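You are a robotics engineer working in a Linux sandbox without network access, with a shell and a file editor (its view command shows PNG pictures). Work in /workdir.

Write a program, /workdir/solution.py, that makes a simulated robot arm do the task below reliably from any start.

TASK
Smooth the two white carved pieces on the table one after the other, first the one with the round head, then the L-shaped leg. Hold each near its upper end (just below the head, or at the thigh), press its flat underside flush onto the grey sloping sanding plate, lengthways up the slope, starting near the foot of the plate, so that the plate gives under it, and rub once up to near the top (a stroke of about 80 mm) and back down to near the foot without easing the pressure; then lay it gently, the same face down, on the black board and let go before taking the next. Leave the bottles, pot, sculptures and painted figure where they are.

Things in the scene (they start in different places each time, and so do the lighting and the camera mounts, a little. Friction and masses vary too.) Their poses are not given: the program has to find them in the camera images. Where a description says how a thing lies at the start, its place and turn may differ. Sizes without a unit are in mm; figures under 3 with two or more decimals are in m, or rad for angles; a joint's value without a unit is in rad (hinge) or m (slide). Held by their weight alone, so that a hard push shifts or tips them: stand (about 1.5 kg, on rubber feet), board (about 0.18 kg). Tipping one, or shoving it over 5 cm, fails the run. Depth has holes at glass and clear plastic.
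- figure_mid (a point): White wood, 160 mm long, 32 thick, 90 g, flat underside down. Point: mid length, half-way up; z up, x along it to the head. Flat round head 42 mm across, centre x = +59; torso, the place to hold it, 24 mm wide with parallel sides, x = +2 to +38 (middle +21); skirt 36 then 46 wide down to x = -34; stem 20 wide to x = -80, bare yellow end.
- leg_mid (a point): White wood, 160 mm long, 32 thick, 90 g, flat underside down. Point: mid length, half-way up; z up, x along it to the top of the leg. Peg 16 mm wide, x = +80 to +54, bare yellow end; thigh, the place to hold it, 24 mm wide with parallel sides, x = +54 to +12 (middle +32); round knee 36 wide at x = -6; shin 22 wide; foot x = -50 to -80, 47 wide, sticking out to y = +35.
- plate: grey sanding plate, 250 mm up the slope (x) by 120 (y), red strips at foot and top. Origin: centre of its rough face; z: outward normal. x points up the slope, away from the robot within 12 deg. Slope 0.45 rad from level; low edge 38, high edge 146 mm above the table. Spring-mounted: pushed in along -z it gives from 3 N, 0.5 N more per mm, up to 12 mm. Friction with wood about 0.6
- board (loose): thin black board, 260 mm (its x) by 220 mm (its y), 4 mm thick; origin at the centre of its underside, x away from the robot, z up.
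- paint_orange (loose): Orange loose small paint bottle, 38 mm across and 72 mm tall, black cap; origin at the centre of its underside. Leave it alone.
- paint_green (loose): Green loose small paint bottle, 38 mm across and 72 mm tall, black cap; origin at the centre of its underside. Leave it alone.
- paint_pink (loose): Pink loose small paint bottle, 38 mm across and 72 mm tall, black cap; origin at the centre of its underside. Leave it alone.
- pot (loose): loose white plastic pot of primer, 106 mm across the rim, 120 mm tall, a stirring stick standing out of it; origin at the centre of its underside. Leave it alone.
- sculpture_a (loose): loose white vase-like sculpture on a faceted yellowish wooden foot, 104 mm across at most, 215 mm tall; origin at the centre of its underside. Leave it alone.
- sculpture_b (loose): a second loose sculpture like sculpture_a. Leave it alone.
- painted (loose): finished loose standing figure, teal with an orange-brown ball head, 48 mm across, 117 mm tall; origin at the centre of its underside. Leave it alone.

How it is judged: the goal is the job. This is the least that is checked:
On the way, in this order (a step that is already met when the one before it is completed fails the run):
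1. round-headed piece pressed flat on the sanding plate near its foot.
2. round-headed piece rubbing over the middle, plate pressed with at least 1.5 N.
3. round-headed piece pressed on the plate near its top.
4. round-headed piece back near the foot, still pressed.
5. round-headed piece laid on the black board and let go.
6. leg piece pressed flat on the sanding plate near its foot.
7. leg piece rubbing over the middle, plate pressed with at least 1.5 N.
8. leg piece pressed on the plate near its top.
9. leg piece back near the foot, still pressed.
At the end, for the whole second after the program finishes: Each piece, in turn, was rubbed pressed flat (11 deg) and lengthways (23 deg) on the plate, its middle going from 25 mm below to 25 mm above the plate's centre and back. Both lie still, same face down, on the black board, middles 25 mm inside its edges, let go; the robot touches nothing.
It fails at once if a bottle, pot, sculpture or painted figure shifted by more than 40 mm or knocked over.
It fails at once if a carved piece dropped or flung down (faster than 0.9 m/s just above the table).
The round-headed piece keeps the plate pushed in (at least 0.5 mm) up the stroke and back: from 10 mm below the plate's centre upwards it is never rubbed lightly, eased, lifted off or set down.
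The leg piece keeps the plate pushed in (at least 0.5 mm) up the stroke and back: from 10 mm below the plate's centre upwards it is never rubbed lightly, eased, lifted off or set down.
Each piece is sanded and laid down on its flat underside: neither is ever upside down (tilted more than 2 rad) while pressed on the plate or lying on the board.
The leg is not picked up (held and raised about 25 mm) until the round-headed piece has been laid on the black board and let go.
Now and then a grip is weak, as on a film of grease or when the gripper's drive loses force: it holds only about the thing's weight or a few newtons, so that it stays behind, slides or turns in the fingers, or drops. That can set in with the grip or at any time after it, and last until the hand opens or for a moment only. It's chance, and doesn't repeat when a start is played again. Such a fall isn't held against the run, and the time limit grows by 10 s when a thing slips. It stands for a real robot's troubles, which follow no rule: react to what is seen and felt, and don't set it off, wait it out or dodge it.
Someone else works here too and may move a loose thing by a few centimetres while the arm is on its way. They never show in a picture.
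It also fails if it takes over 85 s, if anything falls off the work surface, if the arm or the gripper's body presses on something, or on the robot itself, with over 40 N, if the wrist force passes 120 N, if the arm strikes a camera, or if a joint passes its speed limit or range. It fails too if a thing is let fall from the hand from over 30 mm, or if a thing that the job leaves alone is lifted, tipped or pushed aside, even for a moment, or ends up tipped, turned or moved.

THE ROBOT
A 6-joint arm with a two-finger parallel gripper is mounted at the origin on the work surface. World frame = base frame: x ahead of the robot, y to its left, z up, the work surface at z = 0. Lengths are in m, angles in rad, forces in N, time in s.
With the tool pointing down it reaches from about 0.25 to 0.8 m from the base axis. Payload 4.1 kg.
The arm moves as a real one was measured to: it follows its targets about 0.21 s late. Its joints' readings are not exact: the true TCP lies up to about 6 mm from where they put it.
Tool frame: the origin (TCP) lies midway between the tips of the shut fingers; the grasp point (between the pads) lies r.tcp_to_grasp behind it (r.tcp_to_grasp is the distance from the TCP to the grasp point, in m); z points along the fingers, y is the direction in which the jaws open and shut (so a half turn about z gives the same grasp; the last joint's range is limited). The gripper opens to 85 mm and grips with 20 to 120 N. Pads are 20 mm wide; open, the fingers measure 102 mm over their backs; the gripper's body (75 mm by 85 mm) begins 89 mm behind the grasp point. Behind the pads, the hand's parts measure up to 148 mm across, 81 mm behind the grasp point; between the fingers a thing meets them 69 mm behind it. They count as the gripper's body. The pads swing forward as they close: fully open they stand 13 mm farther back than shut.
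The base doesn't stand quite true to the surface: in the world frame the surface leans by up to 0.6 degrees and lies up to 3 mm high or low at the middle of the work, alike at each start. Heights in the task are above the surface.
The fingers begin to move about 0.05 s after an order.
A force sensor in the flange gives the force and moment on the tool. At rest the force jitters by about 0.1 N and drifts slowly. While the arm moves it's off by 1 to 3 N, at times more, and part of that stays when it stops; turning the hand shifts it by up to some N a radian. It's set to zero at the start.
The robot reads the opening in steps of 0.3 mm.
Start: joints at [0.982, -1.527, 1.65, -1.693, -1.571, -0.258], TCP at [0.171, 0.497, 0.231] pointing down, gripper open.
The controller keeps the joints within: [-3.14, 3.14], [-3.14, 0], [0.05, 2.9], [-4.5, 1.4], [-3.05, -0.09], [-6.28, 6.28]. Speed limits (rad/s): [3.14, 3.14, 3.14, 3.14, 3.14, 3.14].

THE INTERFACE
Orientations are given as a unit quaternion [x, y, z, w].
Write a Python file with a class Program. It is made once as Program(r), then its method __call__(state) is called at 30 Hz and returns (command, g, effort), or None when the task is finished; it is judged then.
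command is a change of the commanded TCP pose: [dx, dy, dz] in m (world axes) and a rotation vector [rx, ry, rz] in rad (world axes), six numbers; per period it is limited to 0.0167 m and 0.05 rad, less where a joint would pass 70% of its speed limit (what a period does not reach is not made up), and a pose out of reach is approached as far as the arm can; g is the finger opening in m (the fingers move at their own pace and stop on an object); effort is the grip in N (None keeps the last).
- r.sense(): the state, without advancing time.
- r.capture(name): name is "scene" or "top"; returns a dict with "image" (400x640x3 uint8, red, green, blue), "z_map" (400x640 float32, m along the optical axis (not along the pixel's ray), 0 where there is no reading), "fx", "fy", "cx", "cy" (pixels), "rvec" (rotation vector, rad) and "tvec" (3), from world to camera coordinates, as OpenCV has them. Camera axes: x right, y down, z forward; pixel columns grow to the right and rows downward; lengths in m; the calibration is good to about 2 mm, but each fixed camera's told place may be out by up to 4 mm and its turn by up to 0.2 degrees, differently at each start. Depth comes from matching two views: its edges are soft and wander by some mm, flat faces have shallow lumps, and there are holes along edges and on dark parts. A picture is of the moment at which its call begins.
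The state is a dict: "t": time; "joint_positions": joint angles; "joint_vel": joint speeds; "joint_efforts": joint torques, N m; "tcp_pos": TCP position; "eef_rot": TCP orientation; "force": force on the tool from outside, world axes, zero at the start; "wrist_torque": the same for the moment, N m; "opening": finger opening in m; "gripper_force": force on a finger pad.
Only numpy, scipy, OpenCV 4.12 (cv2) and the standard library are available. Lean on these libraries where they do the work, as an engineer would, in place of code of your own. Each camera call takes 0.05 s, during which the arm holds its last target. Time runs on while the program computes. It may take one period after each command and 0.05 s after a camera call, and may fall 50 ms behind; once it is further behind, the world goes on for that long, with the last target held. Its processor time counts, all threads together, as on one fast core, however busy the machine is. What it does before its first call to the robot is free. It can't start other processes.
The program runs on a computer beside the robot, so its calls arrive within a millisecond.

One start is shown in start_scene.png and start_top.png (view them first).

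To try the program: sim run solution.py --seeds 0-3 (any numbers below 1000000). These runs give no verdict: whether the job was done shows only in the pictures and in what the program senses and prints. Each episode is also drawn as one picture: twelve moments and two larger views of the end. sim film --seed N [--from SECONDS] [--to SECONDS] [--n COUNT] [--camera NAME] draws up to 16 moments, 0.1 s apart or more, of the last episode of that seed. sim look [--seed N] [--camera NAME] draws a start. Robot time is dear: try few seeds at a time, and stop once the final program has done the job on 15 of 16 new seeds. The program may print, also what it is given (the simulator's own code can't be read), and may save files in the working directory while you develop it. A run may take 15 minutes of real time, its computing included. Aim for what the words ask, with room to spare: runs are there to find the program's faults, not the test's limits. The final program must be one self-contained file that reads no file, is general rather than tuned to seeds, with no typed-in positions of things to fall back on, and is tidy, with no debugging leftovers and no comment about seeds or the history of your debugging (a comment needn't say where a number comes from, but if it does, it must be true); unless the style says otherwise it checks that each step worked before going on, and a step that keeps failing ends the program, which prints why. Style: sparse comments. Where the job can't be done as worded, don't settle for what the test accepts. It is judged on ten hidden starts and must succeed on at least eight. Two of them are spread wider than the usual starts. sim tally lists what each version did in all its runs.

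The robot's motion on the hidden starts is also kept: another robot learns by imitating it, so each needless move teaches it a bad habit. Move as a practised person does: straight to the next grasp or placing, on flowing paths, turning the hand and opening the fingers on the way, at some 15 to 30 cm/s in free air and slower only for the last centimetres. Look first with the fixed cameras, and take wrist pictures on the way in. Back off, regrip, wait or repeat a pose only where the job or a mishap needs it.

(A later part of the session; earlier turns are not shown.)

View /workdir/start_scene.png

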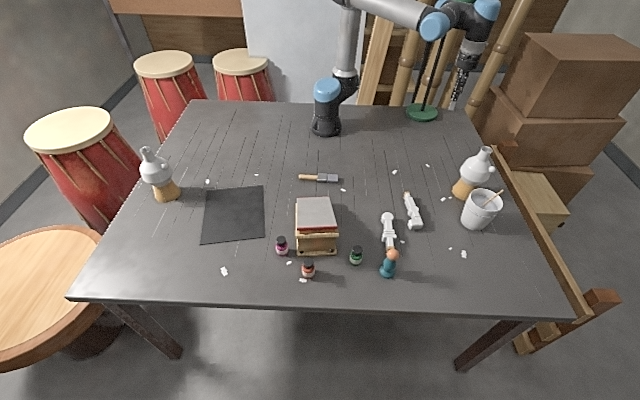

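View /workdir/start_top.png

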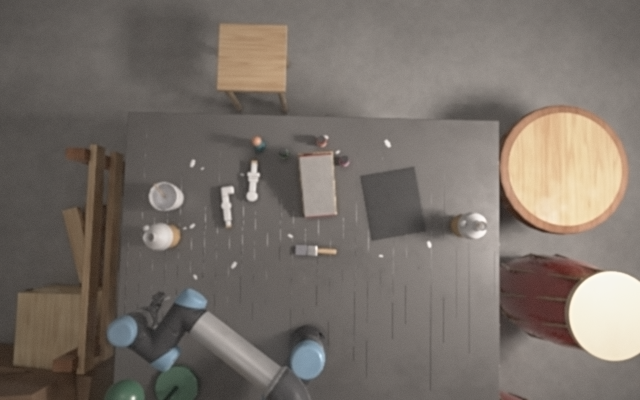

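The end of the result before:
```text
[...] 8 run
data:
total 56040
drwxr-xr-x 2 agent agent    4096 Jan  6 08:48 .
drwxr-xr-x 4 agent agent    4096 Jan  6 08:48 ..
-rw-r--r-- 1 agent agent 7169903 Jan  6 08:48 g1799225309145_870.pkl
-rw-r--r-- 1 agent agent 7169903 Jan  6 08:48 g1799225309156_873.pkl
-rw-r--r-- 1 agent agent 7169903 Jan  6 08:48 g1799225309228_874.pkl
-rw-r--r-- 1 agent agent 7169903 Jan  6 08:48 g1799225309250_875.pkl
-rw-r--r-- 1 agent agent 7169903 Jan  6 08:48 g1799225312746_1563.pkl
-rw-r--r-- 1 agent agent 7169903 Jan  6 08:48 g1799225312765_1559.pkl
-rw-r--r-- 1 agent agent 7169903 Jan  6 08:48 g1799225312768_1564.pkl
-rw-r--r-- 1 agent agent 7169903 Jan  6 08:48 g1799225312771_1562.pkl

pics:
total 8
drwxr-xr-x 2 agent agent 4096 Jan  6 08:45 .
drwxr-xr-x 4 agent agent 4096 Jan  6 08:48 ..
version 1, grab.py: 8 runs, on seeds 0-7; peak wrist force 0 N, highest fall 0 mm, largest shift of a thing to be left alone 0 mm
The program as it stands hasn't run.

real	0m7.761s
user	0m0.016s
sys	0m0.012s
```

```bash
cd /workdir; cat > v.py <<'E'
import numpy as np, pickle, glob, cv2
np.set_printoptions(precision=4, suppress=True, linewidth=150)
fs=sorted(glob.glob('data/g*.pkl'))
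D=[pickle.load(open(f,'rb')) for f in fs]
def cloud(c):
    z=c['z_map']; v,u=np.indices(z.shape)
    P=np.stack([(u-c['cx'])/c['fx']*z,(v-c['cy'])/c['fy']*z,z],-1)
    R=cv2.Rodrigues(np.array(c['rvec'],float))[0]
    return (P-np.ravel(c['tvec']))@R
if __name__=='__main__':
  for d in D:
    for n in('scene0','top0'):
        c=d[n];R=cv2.Rodrigues(np.array(c['rvec'],float))[0]
        print(n,c['fx'],c['fy'],c['cx'],c['cy'],-R.T@np.ravel(c['tvec']),R[2])
  rows=[]
  for d in D:
    rows.append(cv2.resize(d['top0']['image'][100:300,110:510,::-1],None,fx=2,fy=2,interpolation=cv2.INTER_CUBIC))
  cv2.imwrite('o1.png',np.vstack([np.hstack(rows[i:i+2]) for i in range(0,8,2)]))
  d=D[0];out=[]
  for n,sl in(('top0',np.s_[120:270,190:450]),('scene0',np.s_[150:300,180:440])):
    c=d[n];W=cloud(c)
    h=cv2.applyColorMap(np.clip((W[...,2]+.01)/.07*255,0,255).astype('u1'),cv2.COLORMAP_TURBO);h[c['z_map']==0]=0
    out.append(np.hstack([cv2.resize(x[sl],None,fx=3.5,fy=3.5,interpolation=cv2.INTER_NEAREST) for x in (c['image'][...,::-1],h)]))
  cv2.imwrite('o2.png',np.vstack(out))
E
python3 v.py
```

View /workdir/o1.png

View /workdir/o2.png

```text
scene0 300.76967851629064 300.76967851629064 321.209988541318 199.752070878368 [1.2504 0.0089 0.882 ] [-0.634  -0.0204 -0.773 ]
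top0 459.46262813750553 459.46262813750553 315.4624382571864 193.42758929952083 [ 0.4931 -0.0295  1.8139] [ 0.0608  0.0014 -0.9982]
scene0 300.76967851629064 300.76967851629064 321.209988541318 199.752070878368 [1.2703 0.0135 0.8696] [-0.6402 -0.0393 -0.7672]
top0 459.46262813750553 459.46262813750553 315.4624382571864 193.42758929952083 [ 0.488  -0.0018  1.8397] [ 0.0645 -0.0138 -0.9978]
scene0 300.76967851629064 300.76967851629064 321.209988541318 199.752070878368 [ 1.2688 -0.0024  0.8707] [-0.6395 -0.0228 -0.7684]
top0 459.46262813750553 459.46262813750553 315.4624382571864 193.42758929952083 [ 0.5012 -0.0188  1.8409] [ 0.0442  0.0094 -0.999 ]
scene0 300.76967851629064 300.76967851629064 321.209988541318 199.752070878368 [ 1.252  -0.013   0.8454] [-0.6505  0.0099 -0.7595]
top0 459.46262813750553 459.46262813750553 315.4624382571864 193.42758929952083 [ 0.4782 -0.0197  1.8367] [ 0.0668  0.0037 -0.9978]
scene0 300.76967851629064 300.76967851629064 321.209988541318 199.752070878368 [1.2515 0.0014 0.8748] [-0.6379 -0.0052 -0.7701]
top0 459.46262813750553 459.46262813750553 315.4624382571864 193.42758929952083 [ 0.5151 -0.0337  1.8286] [ 0.0497  0.0012 -0.9988]
scene0 300.76967851629064 300.76967851629064 321.209988541318 199.752070878368 [1.2666 0.0233 0.8687] [-0.6586 -0.0192 -0.7523]
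top0 459.46262813750553 459.46262813750553 315.4624382571864 193.42758929952083 [ 0.4789 -0.0326  1.8409] [ 0.0692  0.013  -0.9975]
scene0 300.76967851629064 300.76967851629064 321.209988541318 199.752070878368 [ 1.2449 -0.0098  0.8442] [-0.6429 -0.0182 -0.7658]
top0 459.46262813750553 459.46262813750553 315.4624382571864 193.42758929952083 [ 0.4754 -0.0281  1.8202] [ 0.0684  0.0134 -0.9976]
scene0 300.76967851629064 300.76967851629064 321.209988541318 199.752070878368 [ 1.2557 -0.0045  0.8686] [-0.6378 -0.0155 -0.7701]
top0 459.46262813750553 459.46262813750553 315.4624382571864 193.42758929952083 [ 0.4871 -0.0072  1.828 ] [ 0.0571 -0.0093 -0.9983]
```

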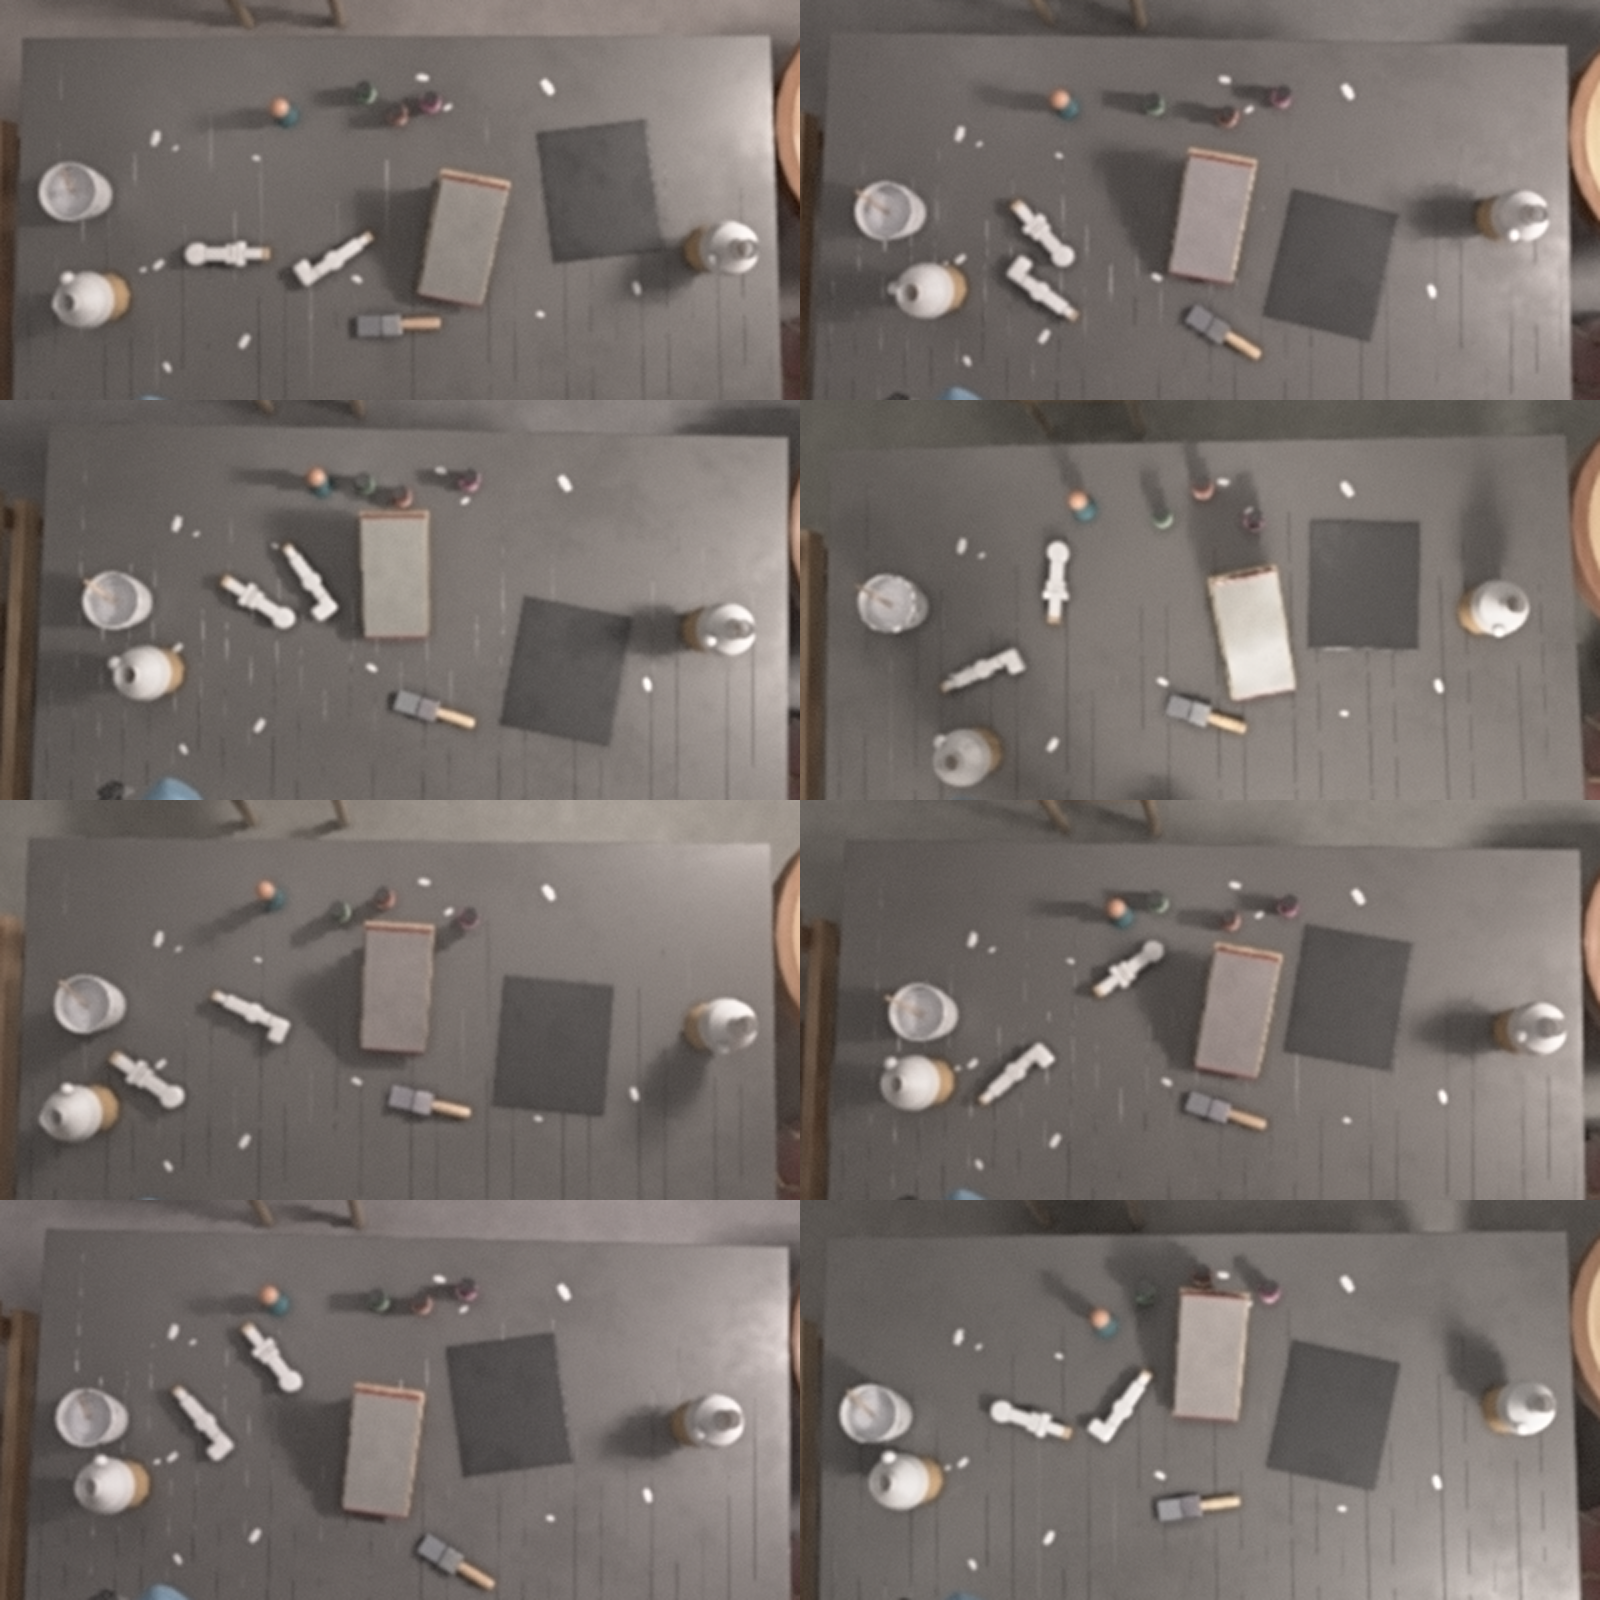

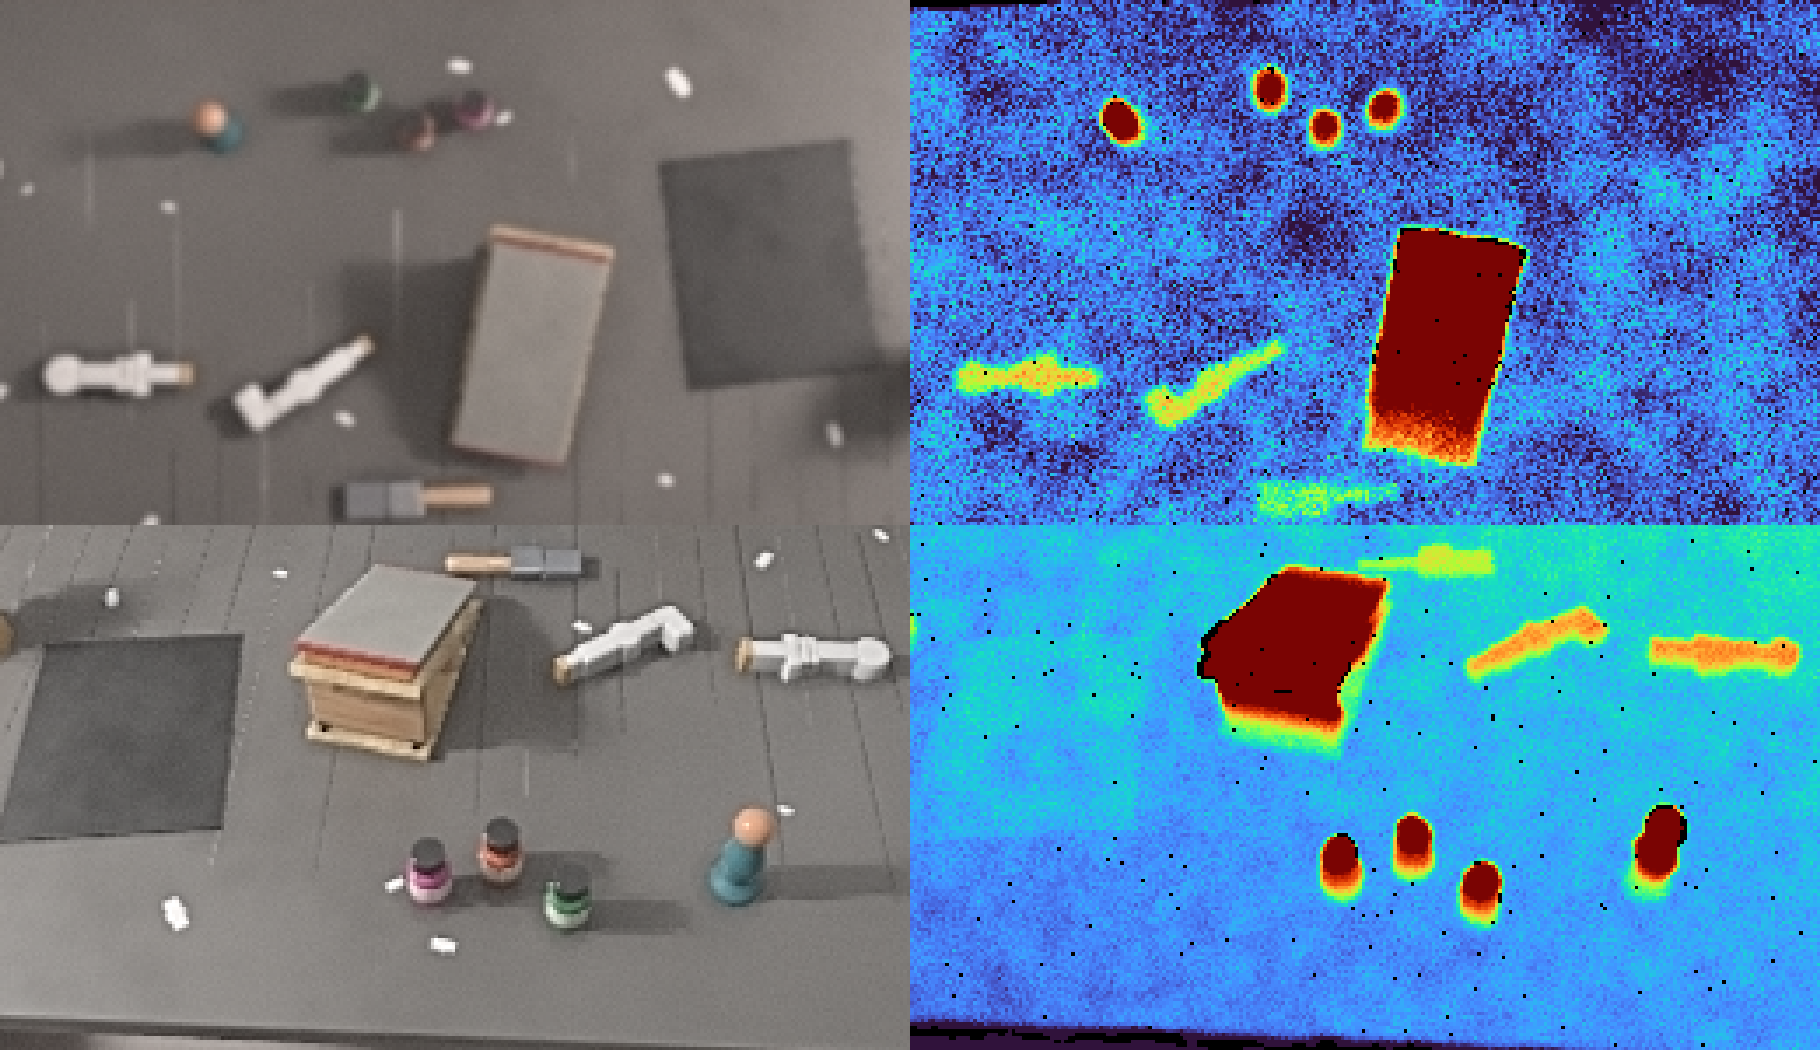

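```bash
cd /workdir; cat > v2.py <<'E'
from v import *
for d in D:
  for n in('scene0','scene1','top0','top1'):
    W=cloud(d[n]).reshape(-1,3)
    m=(W[:,0]>.2)&(W[:,0]<.85)&(abs(W[:,1])<.55)&(abs(W[:,2])<.025)
    P=W[m];k=np.ones(len(P),bool)
    x,y=P[:,0]-.55,P[:,1]
    A=np.c_[np.ones(len(P)),x,y]
    A2=np.c_[A,x*x,x*y,y*y]
    for i in range(4):
        c=np.linalg.lstsq(A[k],P[k,2],rcond=None)[0];r=P[:,2]-A@c;s=r[k].std();k=abs(r)<2.5*s
    c2=np.linalg.lstsq(A2[k],P[k,2],rcond=None)[0]
    print(n,(c*1e3).round(1),round(s*1e3,2),(c2*1e3).round(1))
out=[]
for d in D:
    out.append(cv2.resize(d['scene0']['image'][150:290,260:490,::-1],None,fx=3.6,fy=3.6,interpolation=cv2.INTER_CUBIC))
cv2.imwrite('o1.png',np.vstack([np.hstack(out[i:i+2]) for i in range(0,8,2)]))
E
python3 v2.py; sim look --seed 0 --camera foo
```

View /workdir/o1.png

```text
scene0 [  7.2 -12.8   4.1] 2.1 [  7.4 -12.8   4.1  -8.8  -0.1   1.2]
scene1 [  7.2 -12.9   4. ] 2.11 [  7.3 -12.9   4.   -9.   -0.5   2. ]
top0 [-0.5 -6.3  2.7] 5.09 [ -0.5  -7.1   2.7 -14.7  -1.1   4.8]
top1 [-0.5 -7.   2.9] 5.13 [ -0.5  -7.7   2.8 -11.   -0.4   3.6]
scene0 [-4.1 -9.5  6.1] 2.1 [-3.7 -9.5  6.1 -6.2  0.6 -1.7]
scene1 [-4.  -9.4  6. ] 2.16 [-3.6 -9.3  6.  -7.6  0.7 -1.2]
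top0 [ 3.7 -6.8  1.1] 5.17 [ 4.4 -7.2  1.  -8.8 -1.  -3.6]
top1 [ 3.7 -5.8  1. ] 5.16 [ 3.9 -6.   0.9 -4.7 -3.1 -0. ]
scene0 [-4.7 -9.5  0.9] 2.12 [-4.4 -9.5  0.8 -5.7  1.9 -1.7]
scene1 [-4.7 -9.4  1. ] 2.12 [-4.3 -9.3  0.9 -6.4  2.7 -1.5]
top0 [-5.3 -8.9 -0.7] 5.29 [ -4.7  -9.8  -0.6 -15.8   1.8  -0.6]
top1 [-5.6 -8.4 -0.7] 5.28 [ -4.9  -9.1  -0.6 -13.3   1.3  -2. ]
scene0 [-5.9 -8.6  3.9] 2.14 [-5.7 -8.7  4.  -8.4 -1.   0. ]
scene1 [-5.9 -8.6  4.1] 2.12 [ -5.6  -8.7   4.2 -10.   -1.1   0.7]
top0 [ -2.4 -11.2   5.5] 5.24 [ -1.8 -11.7   5.3  -8.5  -4.2  -2.6]
top1 [ -2.3 -10.7   5.2] 5.18 [ -1.8 -11.1   5.   -7.   -4.1  -2.3]
scene0 [ 1.3 -8.7  1.9] 2.08 [ 1.7 -8.7  1.8 -6.6  2.4 -1.8]
scene1 [ 1.3 -8.4  2. ] 2.09 [ 1.7 -8.4  2.  -7.4  1.5 -0.8]
top0 [ 2.2 -9.7 -2.3] 5.08 [  2.9 -10.6  -2.3 -16.3  -1.6  -0.4]
top1 [ 2.  -9.1 -1.9] 5.11 [  2.5  -9.7  -1.9 -11.7  -0.6  -1.2]
scene0 [  1.9 -10.6   3.3] 2.19 [  2.5 -10.6   3.3 -10.6  -0.9  -1.6]
scene1 [  2.  -10.8   3.4] 2.18 [  2.5 -10.8   3.5 -10.3  -1.3  -1.5]
top0 [-5.2 -8.5  1.8] 5.29 [ -4.2  -9.3   1.7 -15.2  -0.   -3.8]
top1 [-5.4 -9.1  1.5] 5.26 [ -4.3  -9.8   1.4 -14.8  -1.7  -4.9]
scene0 [  1.7 -10.7   2.6] 2.06 [  2.4 -10.8   2.7  -9.4   0.5  -2.6]
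scene1 [  1.8 -11.    2.8] 2.07 [  2.4 -11.    2.9  -8.2  -1.   -3.1]
top0 [ 0.8 -5.6  2.2] 5.03 [ 1.4 -6.   2.3 -8.5  2.7 -2.8]
top1 [ 0.7 -5.5  1.8] 5.03 [ 1.4 -5.8  1.8 -4.8 -2.1 -4.5]
scene0 [  2.8 -11.1   0.9] 2.14 [  3.5 -11.1   0.9 -10.5   0.1  -2.5]
scene1 [  2.8 -10.9   1. ] 2.12 [  3.5 -10.9   1.  -11.8   0.2  -2.3]
top0 [ 0.5 -8.   1.8] 5.14 [  1.4  -8.9   1.7 -18.7  -3.9  -2.7]
top1 [ 0.5 -6.9  1.8] 5.14 [  1.4  -8.    1.7 -20.8  -2.2  -1.5]
refused: cameras: scene, top
```

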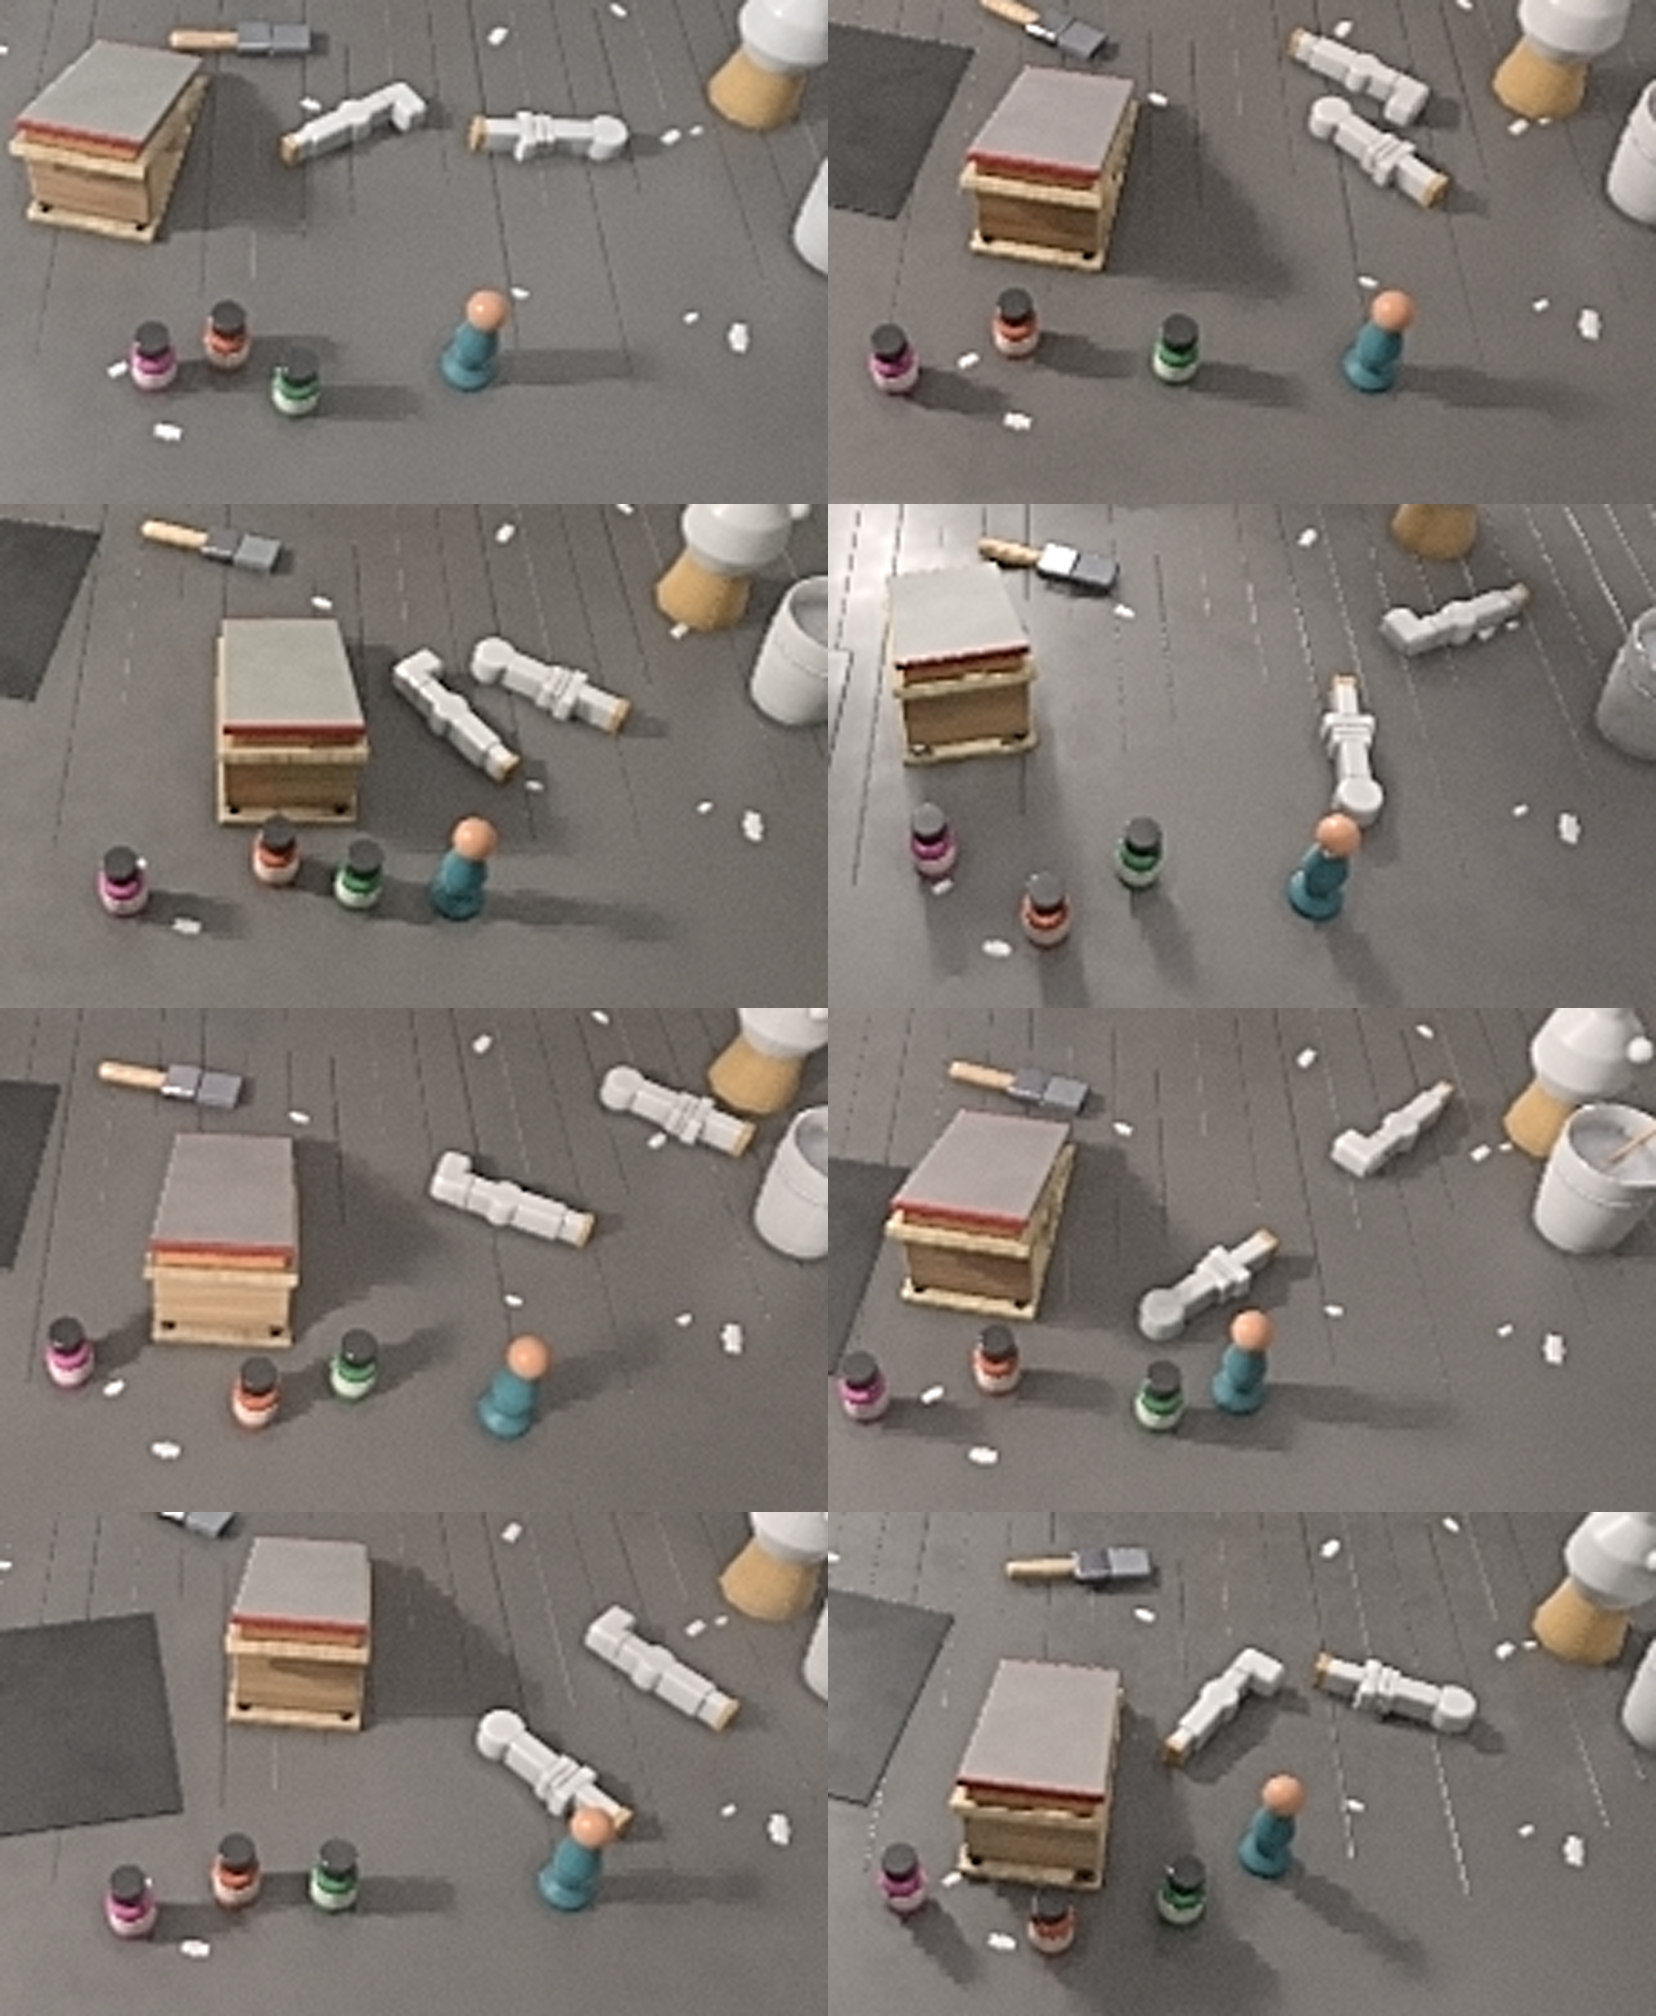

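```bash
cd /workdir; cat > per.py <<'E'
import itertools

import cv2
import numpy as np
from scipy.spatial.transform import Rotation as Rot

UP = np.array([0.0, 0.0, 1.0])
THICK = 0.032
SLOPE = 0.45
PLATE_HEIGHT = 0.092
BOARD_THICK = 0.004
WORK_MIN, WORK_MAX = np.array([0.1, -0.8]), np.array([1.0, 0.8])


class Pose:
    def __init__(self, p=(0, 0, 0), R=np.eye(3)):
        self.p, self.R = np.array(p, float), np.array(R, float)

    def __mul__(self, other):
        return Pose(self.p + self.R @ other.p, self.R @ other.R)

    def __call__(self, points):
        return np.asarray(points) @ self.R.T + self.p

    def inv(self):
        return Pose(-self.R.T @ self.p, self.R.T)

    def moved(self, step):
        return Pose(self.p + step, self.R)

    @property
    def yaw(self):
        return np.arctan2(self.R[1, 0], self.R[0, 0])


def turn(axis, angle):
    return Rot.from_euler(axis, angle).as_matrix()


def planar(x, y, yaw, z=0.0):
    return Pose((x, y, z), turn("z", yaw))


def wrap(angle):
    return (angle + np.pi) % (2 * np.pi) - np.pi


def lookup(image, u, v, border=0.0):
    """Bilinear samples of an image at columns u and rows v (2-D arrays)."""
    return cv2.remap(image, u.astype(np.float32), v.astype(np.float32), cv2.INTER_LINEAR,
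                     borderMode=cv2.BORDER_CONSTANT, borderValue=border)


class Outline:
    """A flat shape of boxes (x0, x1, y0, y1) and discs (x, radius), in mm, with samples to match it by."""

    def __init__(self, boxes, discs=(), pitch=3, rim=12):
        self.boxes, self.discs = boxes, discs
        self.fine = self._samples(pitch, rim)
        self.coarse = self._samples(2.5 * pitch, rim)

    def distance(self, xy):
        x, y = 1000 * xy[..., 0], 1000 * xy[..., 1]
        parts = [np.maximum(np.maximum(x0 - x, x - x1), np.maximum(y0 - y, y - y1)) for x0, x1, y0, y1 in self.boxes]
        parts += [np.hypot(x - cx, y) - radius for cx, radius in self.discs]
        return np.min(parts, axis=0) / 1000

    def _samples(self, pitch, rim):
        line = (np.arange(-70, 70) + 0.5) * pitch / 1000
        xy = np.stack(np.meshgrid(line, line), -1).reshape(-1, 2)
        d = 1000 * self.distance(xy)
        near = (d < rim) & (d > -2 * rim)
        weight = np.clip(-d[near] / (pitch / 2), -1, 1)
        return xy[near].astype(np.float32), (weight / abs(weight).sum()).astype(np.float32)


FIGURE = Outline([(-80, 0, -10, 10), (-34, -18, -23, 23), (-20, 2, -18, 18), (0, 45, -12, 12)], [(59, 21)])
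LEG = Outline([(50, 80, -8, 8), (0, 54, -12, 12), (-60, 0, -11, 11), (-80, -50, -12, 35)], [(-6, 18)])
PLATE = Outline([(-125, 125, -60, 60)], pitch=4, rim=14)


class Sheet:
    """A grid laid on the x-y plane of a frame."""

    def __init__(self, frame, low, high, cell):
        self.frame, self.low, self.cell = frame, np.array(low, float), cell
        xs, ys = (np.arange(a, b, cell, dtype=np.float32) for a, b in zip(low, high))
        self.xy = np.stack(np.meshgrid(xs, ys), -1)

    def sample(self, image, poses, xy):
        """Image values under the points xy for each of the poses (x, y, yaw)."""
        poses = np.asarray(poses, np.float32)
        c, s = np.cos(poses[:, 2:]) / self.cell, np.sin(poses[:, 2:]) / self.cell
        at = ((poses[:, :2] - self.low) / self.cell).astype(np.float32)
        return lookup(image, at[:, :1] + c * xy[:, 0] - s * xy[:, 1], at[:, 1:] + s * xy[:, 0] + c * xy[:, 1])


STEPS = np.array(list(itertools.product((0, -1, 1), repeat=3))) * (1, 1, 14)


def climb(score, pose, step=0.004):
    """Pattern search over (x, y, yaw); returns the best pose and its score."""
    pose = np.array(pose, float)
    for _ in range(20):
        values = score(pose + step * STEPS)
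        best = np.argmax(values)
        pose += step * STEPS[best]
        if best == 0:
            step /= 2
            if step < 0.0004:
                break
    return pose, values[best]


class Camera:
    """A fixed camera, placed in the table frame (z = 0 on the surface)."""

    def __init__(self, shot):
        self.f, self.c = np.array([shot["fx"], shot["fy"]]), np.array([shot["cx"], shot["cy"]])
        self.pose = Pose(np.ravel(shot["tvec"]), cv2.Rodrigues(np.array(shot["rvec"], float))[0]).inv()
        self.scale = 1.0
        self.take(shot)

    def take(self, shot):
        self.image, self.depth = shot["image"], shot["z_map"] * np.float32(self.scale)

    def cloud(self, stride=1, depth=None):
        z = (self.depth if depth is None else depth)[::stride, ::stride]
        v, u = np.nonzero(z)
        z = z[v, u]
        return self.pose(np.c_[(np.c_[u, v] * stride - self.c) / self.f * z[:, None], z])

    def surface(self):
        """The table's plane, as its height in the middle of the work and its two gradients."""
        p = self.cloud(4) - np.r_[(WORK_MIN + WORK_MAX) / 2, 0]
        p = p[(abs(p) < (0.33, 0.55, 0.025)).all(1)]
        A, keep = np.c_[np.ones(len(p)), p[:, :2]], np.ones(len(p), bool)
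        for _ in range(4):
            plane = np.linalg.lstsq(A[keep], p[keep, 2], rcond=None)[0]
            error = p[:, 2] - A @ plane
            keep = abs(error) < 2.5 * error[keep].std()
        return plane

    def view(self, sheet, lift=0.0):
        """For each cell of the sheet, raised by lift: the height over the sheet of what is seen there
        (NaN if unknown), and its colour."""
        frame = sheet.frame.moved(lift * sheet.frame.R[:, 2])
        to_camera = self.pose.inv() * frame
        p = cv2.transform(sheet.xy, np.c_[to_camera.R[:, :2], to_camera.p])
        z = p[..., 2]
        u, v = (p[..., i] / z * float(self.f[i]) + float(self.c[i]) for i in (0, 1))
        known = lookup((self.depth > 0).astype(np.float32), u, v)
        depth = lookup(self.depth, u, v) / np.maximum(known, 0.01)
        height = float(lift) + float(to_camera.inv().p[2]) * (1 - depth / z)
        height[known < 0.3] = np.nan
        return height, lookup(self.image, u, v)


def surface_frame(plane):
    middle = np.r_[(WORK_MIN + WORK_MAX) / 2, 0]
    R = Rot.from_rotvec((plane[2], -plane[1], 0)).as_matrix()
    return Pose(middle + plane[0] * UP - R @ middle, R)


def level(cameras):
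    """Moves the cameras into the table frame and returns that frame's pose in the world."""
    planes = [camera.surface() for camera in cameras]
    mean = np.mean(planes, axis=0) * (0.5, 1, 1)  # the surface is known to lie close to z = 0
    for camera, plane in zip(cameras, planes):
        camera.pose = surface_frame(np.r_[mean[0], plane[1:]]).inv() * camera.pose
        camera.scale = camera.pose.p[2] / (camera.pose.p[2] - plane[0] + mean[0])
        camera.depth = camera.depth * np.float32(camera.scale)
    return surface_frame(mean)


def piece_evidence(camera, sheet):
    """+1 where the top of a lying piece is seen, -1 where there is none, 0 where hidden."""
    height, colour = camera.view(sheet, 0.75 * THICK)
    hidden = cv2.dilate((~(height < THICK + 0.02)).astype(np.uint8), np.ones((5, 5), np.uint8))
    evidence = np.clip((height - THICK / 2) / 0.01, -1, 1)
    evidence[hidden > 0] = 0
    return evidence, colour
E
cat > t1.py <<'E'
from v import *
from per import *
import per,time,sys
out=[];diffs=[]
for d in D:
    t=time.process_time()
    cams=[Camera(d[n+'0']) for n in('scene','top')]
    pl=[c.surface() for c in cams]
    T=level(cams)
    if len(sys.argv)>1:
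        tru=np.array([-.0005,-.009,.002])
        cams=[Camera(d[n+'0']) for n in('scene','top')]
        for c,p in zip(cams,pl):
            a=float(sys.argv[1])
            dR=Rot.from_rotvec(a*np.array([p[2]-tru[2],-(p[1]-tru[1]),0])).as_matrix().T
            c.pose.R=dR@c.pose.R
        level(cams)
    sh=Sheet(Pose(),WORK_MIN,WORK_MAX,.003)
    E=[piece_evidence(c,sh) for c in cams]
    t1=time.process_time()
    e=(E[0][0]+E[1][0])/2
    vis=cv2.cvtColor(((e+1)*127).astype('u1'),cv2.COLOR_GRAY2BGR)
    for o in (FIGURE,LEG):
        m=(cv2.blur(e,(3,3))>.6)[::2,::2]
        xy=sh.xy[::2,::2][m]
        best=[]
        for a in np.arange(0,6.28,6.28/32):
            P=np.c_[xy,np.full(len(xy),a)]
            s=sh.sample(e,P,o.coarse[0])@o.coarse[1];i=s.argmax();best.append((s[i],P[i]))
        best.sort(key=lambda b:-b[0])
        r=[climb(lambda P:sh.sample(e,P,o.fine[0])@o.fine[1],b[1]) for b in best[:4]]
        r.sort(key=lambda b:-b[1])
        q=[climb(lambda P:sh.sample(ee[0],P,o.fine[0])@o.fine[1],r[0][0],.002) for ee in E]
        diffs.append(q[0][0]-q[1][0])
        print(len(xy),r[0][0],[round(float(x[1]),2) for x in r],(q[0][0]-q[1][0])*[1e3,1e3,57.3],q[0][1].round(2),q[1][1].round(2))
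        dd=o.distance(planar(*r[0][0]).inv()(np.dstack([sh.xy,sh.xy[...,0]*0])))
        vis[abs(dd)<.0015]=(0,0,255)
    print(t1-t,time.process_time()-t1)
    out.append(cv2.resize(vis[260:460,70:230],None,fx=2.5,fy=2.5,interpolation=cv2.INTER_NEAREST))
print(np.mean(diffs,0)*[1e3,1e3,57.3],np.std(diffs,0)*[1e3,1e3,57.3])
cv2.imwrite('o1.png',np.vstack([np.hstack(out[i:i+4]) for i in range(0,8,4)]))
E
export OMP_NUM_THREADS=1 OPENBLAS_NUM_THREADS=1; python3 t1.py 1 | tail -1; python3 t1.py .5 | tail -1; python3 t1.py
```

View /workdir/o1.png

```text
[ 0.0625 -0.5625  0.5766] [3.1912 3.0097 2.2996]
[-1.0625  0.6875  0.6769] [2.9941 3.6007 2.1633]
183 [0.4715 0.3325 1.598 ] [0.65, 0.6, 0.6, 0.54] [-10.5      0.5     -2.0055] 0.62 0.8
183 [0.462  0.1205 5.2847] [0.66, 0.54, 0.53, 0.5] [-9.5     0.5     0.4011] 0.7 0.79
0.020509334000000046 0.05247061999999997
215 [0.5085 0.307  3.876 ] [0.69, 0.57, 0.56, 0.56] [-6.5     1.5     1.2033] 0.66 0.78
215 [0.392  0.303  4.1142] [0.63, 0.63, 0.59, 0.52] [-8.      4.5    -0.8022] 0.59 0.77
0.016161623999999986 0.048435655999999994
202 [0.548  0.3055 4.1562] [0.66, 0.62, 0.61, 0.55] [-5.      7.     -0.4011] 0.67 0.79
202 [0.5945 0.203  0.6658] [0.69, 0.69, 0.59, 0.59] [-3.      5.     -2.0055] 0.68 0.79
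0.015816094000000003 0.047478945999999966
180 [ 0.6175  0.291  -0.077 ] [0.68, 0.68, 0.61, 0.58] [ 2.5    -8.      2.0055] 0.76 0.81
180 [0.4475 0.446  2.0185] [0.7, 0.7, 0.57, 0.51] [ 5. -8.  0.] 0.63 0.8
0.015792059000000025 0.04822518699999995
220 [0.4205 0.4875 4.1072] [0.68, 0.6, 0.57, 0.56] [0.     6.5    2.4066] 0.61 0.79
220 [0.554  0.287  1.1565] [0.66, 0.62, 0.52, 0.5] [5.5    5.5    3.6099] 0.61 0.79
0.015843151 0.04751678600000009
208 [0.6405 0.158  5.3828] [0.77, 0.77, 0.63, 0.62] [-4.5     4.      0.4011] 0.78 0.77
208 [0.4285 0.385  2.334 ] [0.75, 0.65, 0.56, 0.54] [-1.      1.      1.2033] 0.71 0.79
0.015702284000000066 0.04791018899999999
197 [0.6465 0.2765 3.8338] [0.69, 0.69, 0.61, 0.61] [-1.      5.5     2.4066] 0.66 0.79
197 [0.5265 0.4055 0.715 ] [0.68, 0.68, 0.53, 0.53] [-3.      8.      5.6154] 0.61 0.81
0.01614159100000001 0.04773659699999999
208 [0.5285 0.332  1.2195] [0.69, 0.66, 0.66, 0.61] [-1.5     0.     -1.6044] 0.58 0.81
208 [0.5575 0.1485 5.6633] [0.77, 0.59, 0.58, 0.58] [ 0.     -2.5     0.8022] 0.77 0.79
0.016352421000000006 0.050069527999999974
[-2.5312  1.9375  0.8273] [4.5637 4.7099 2.0078]
```

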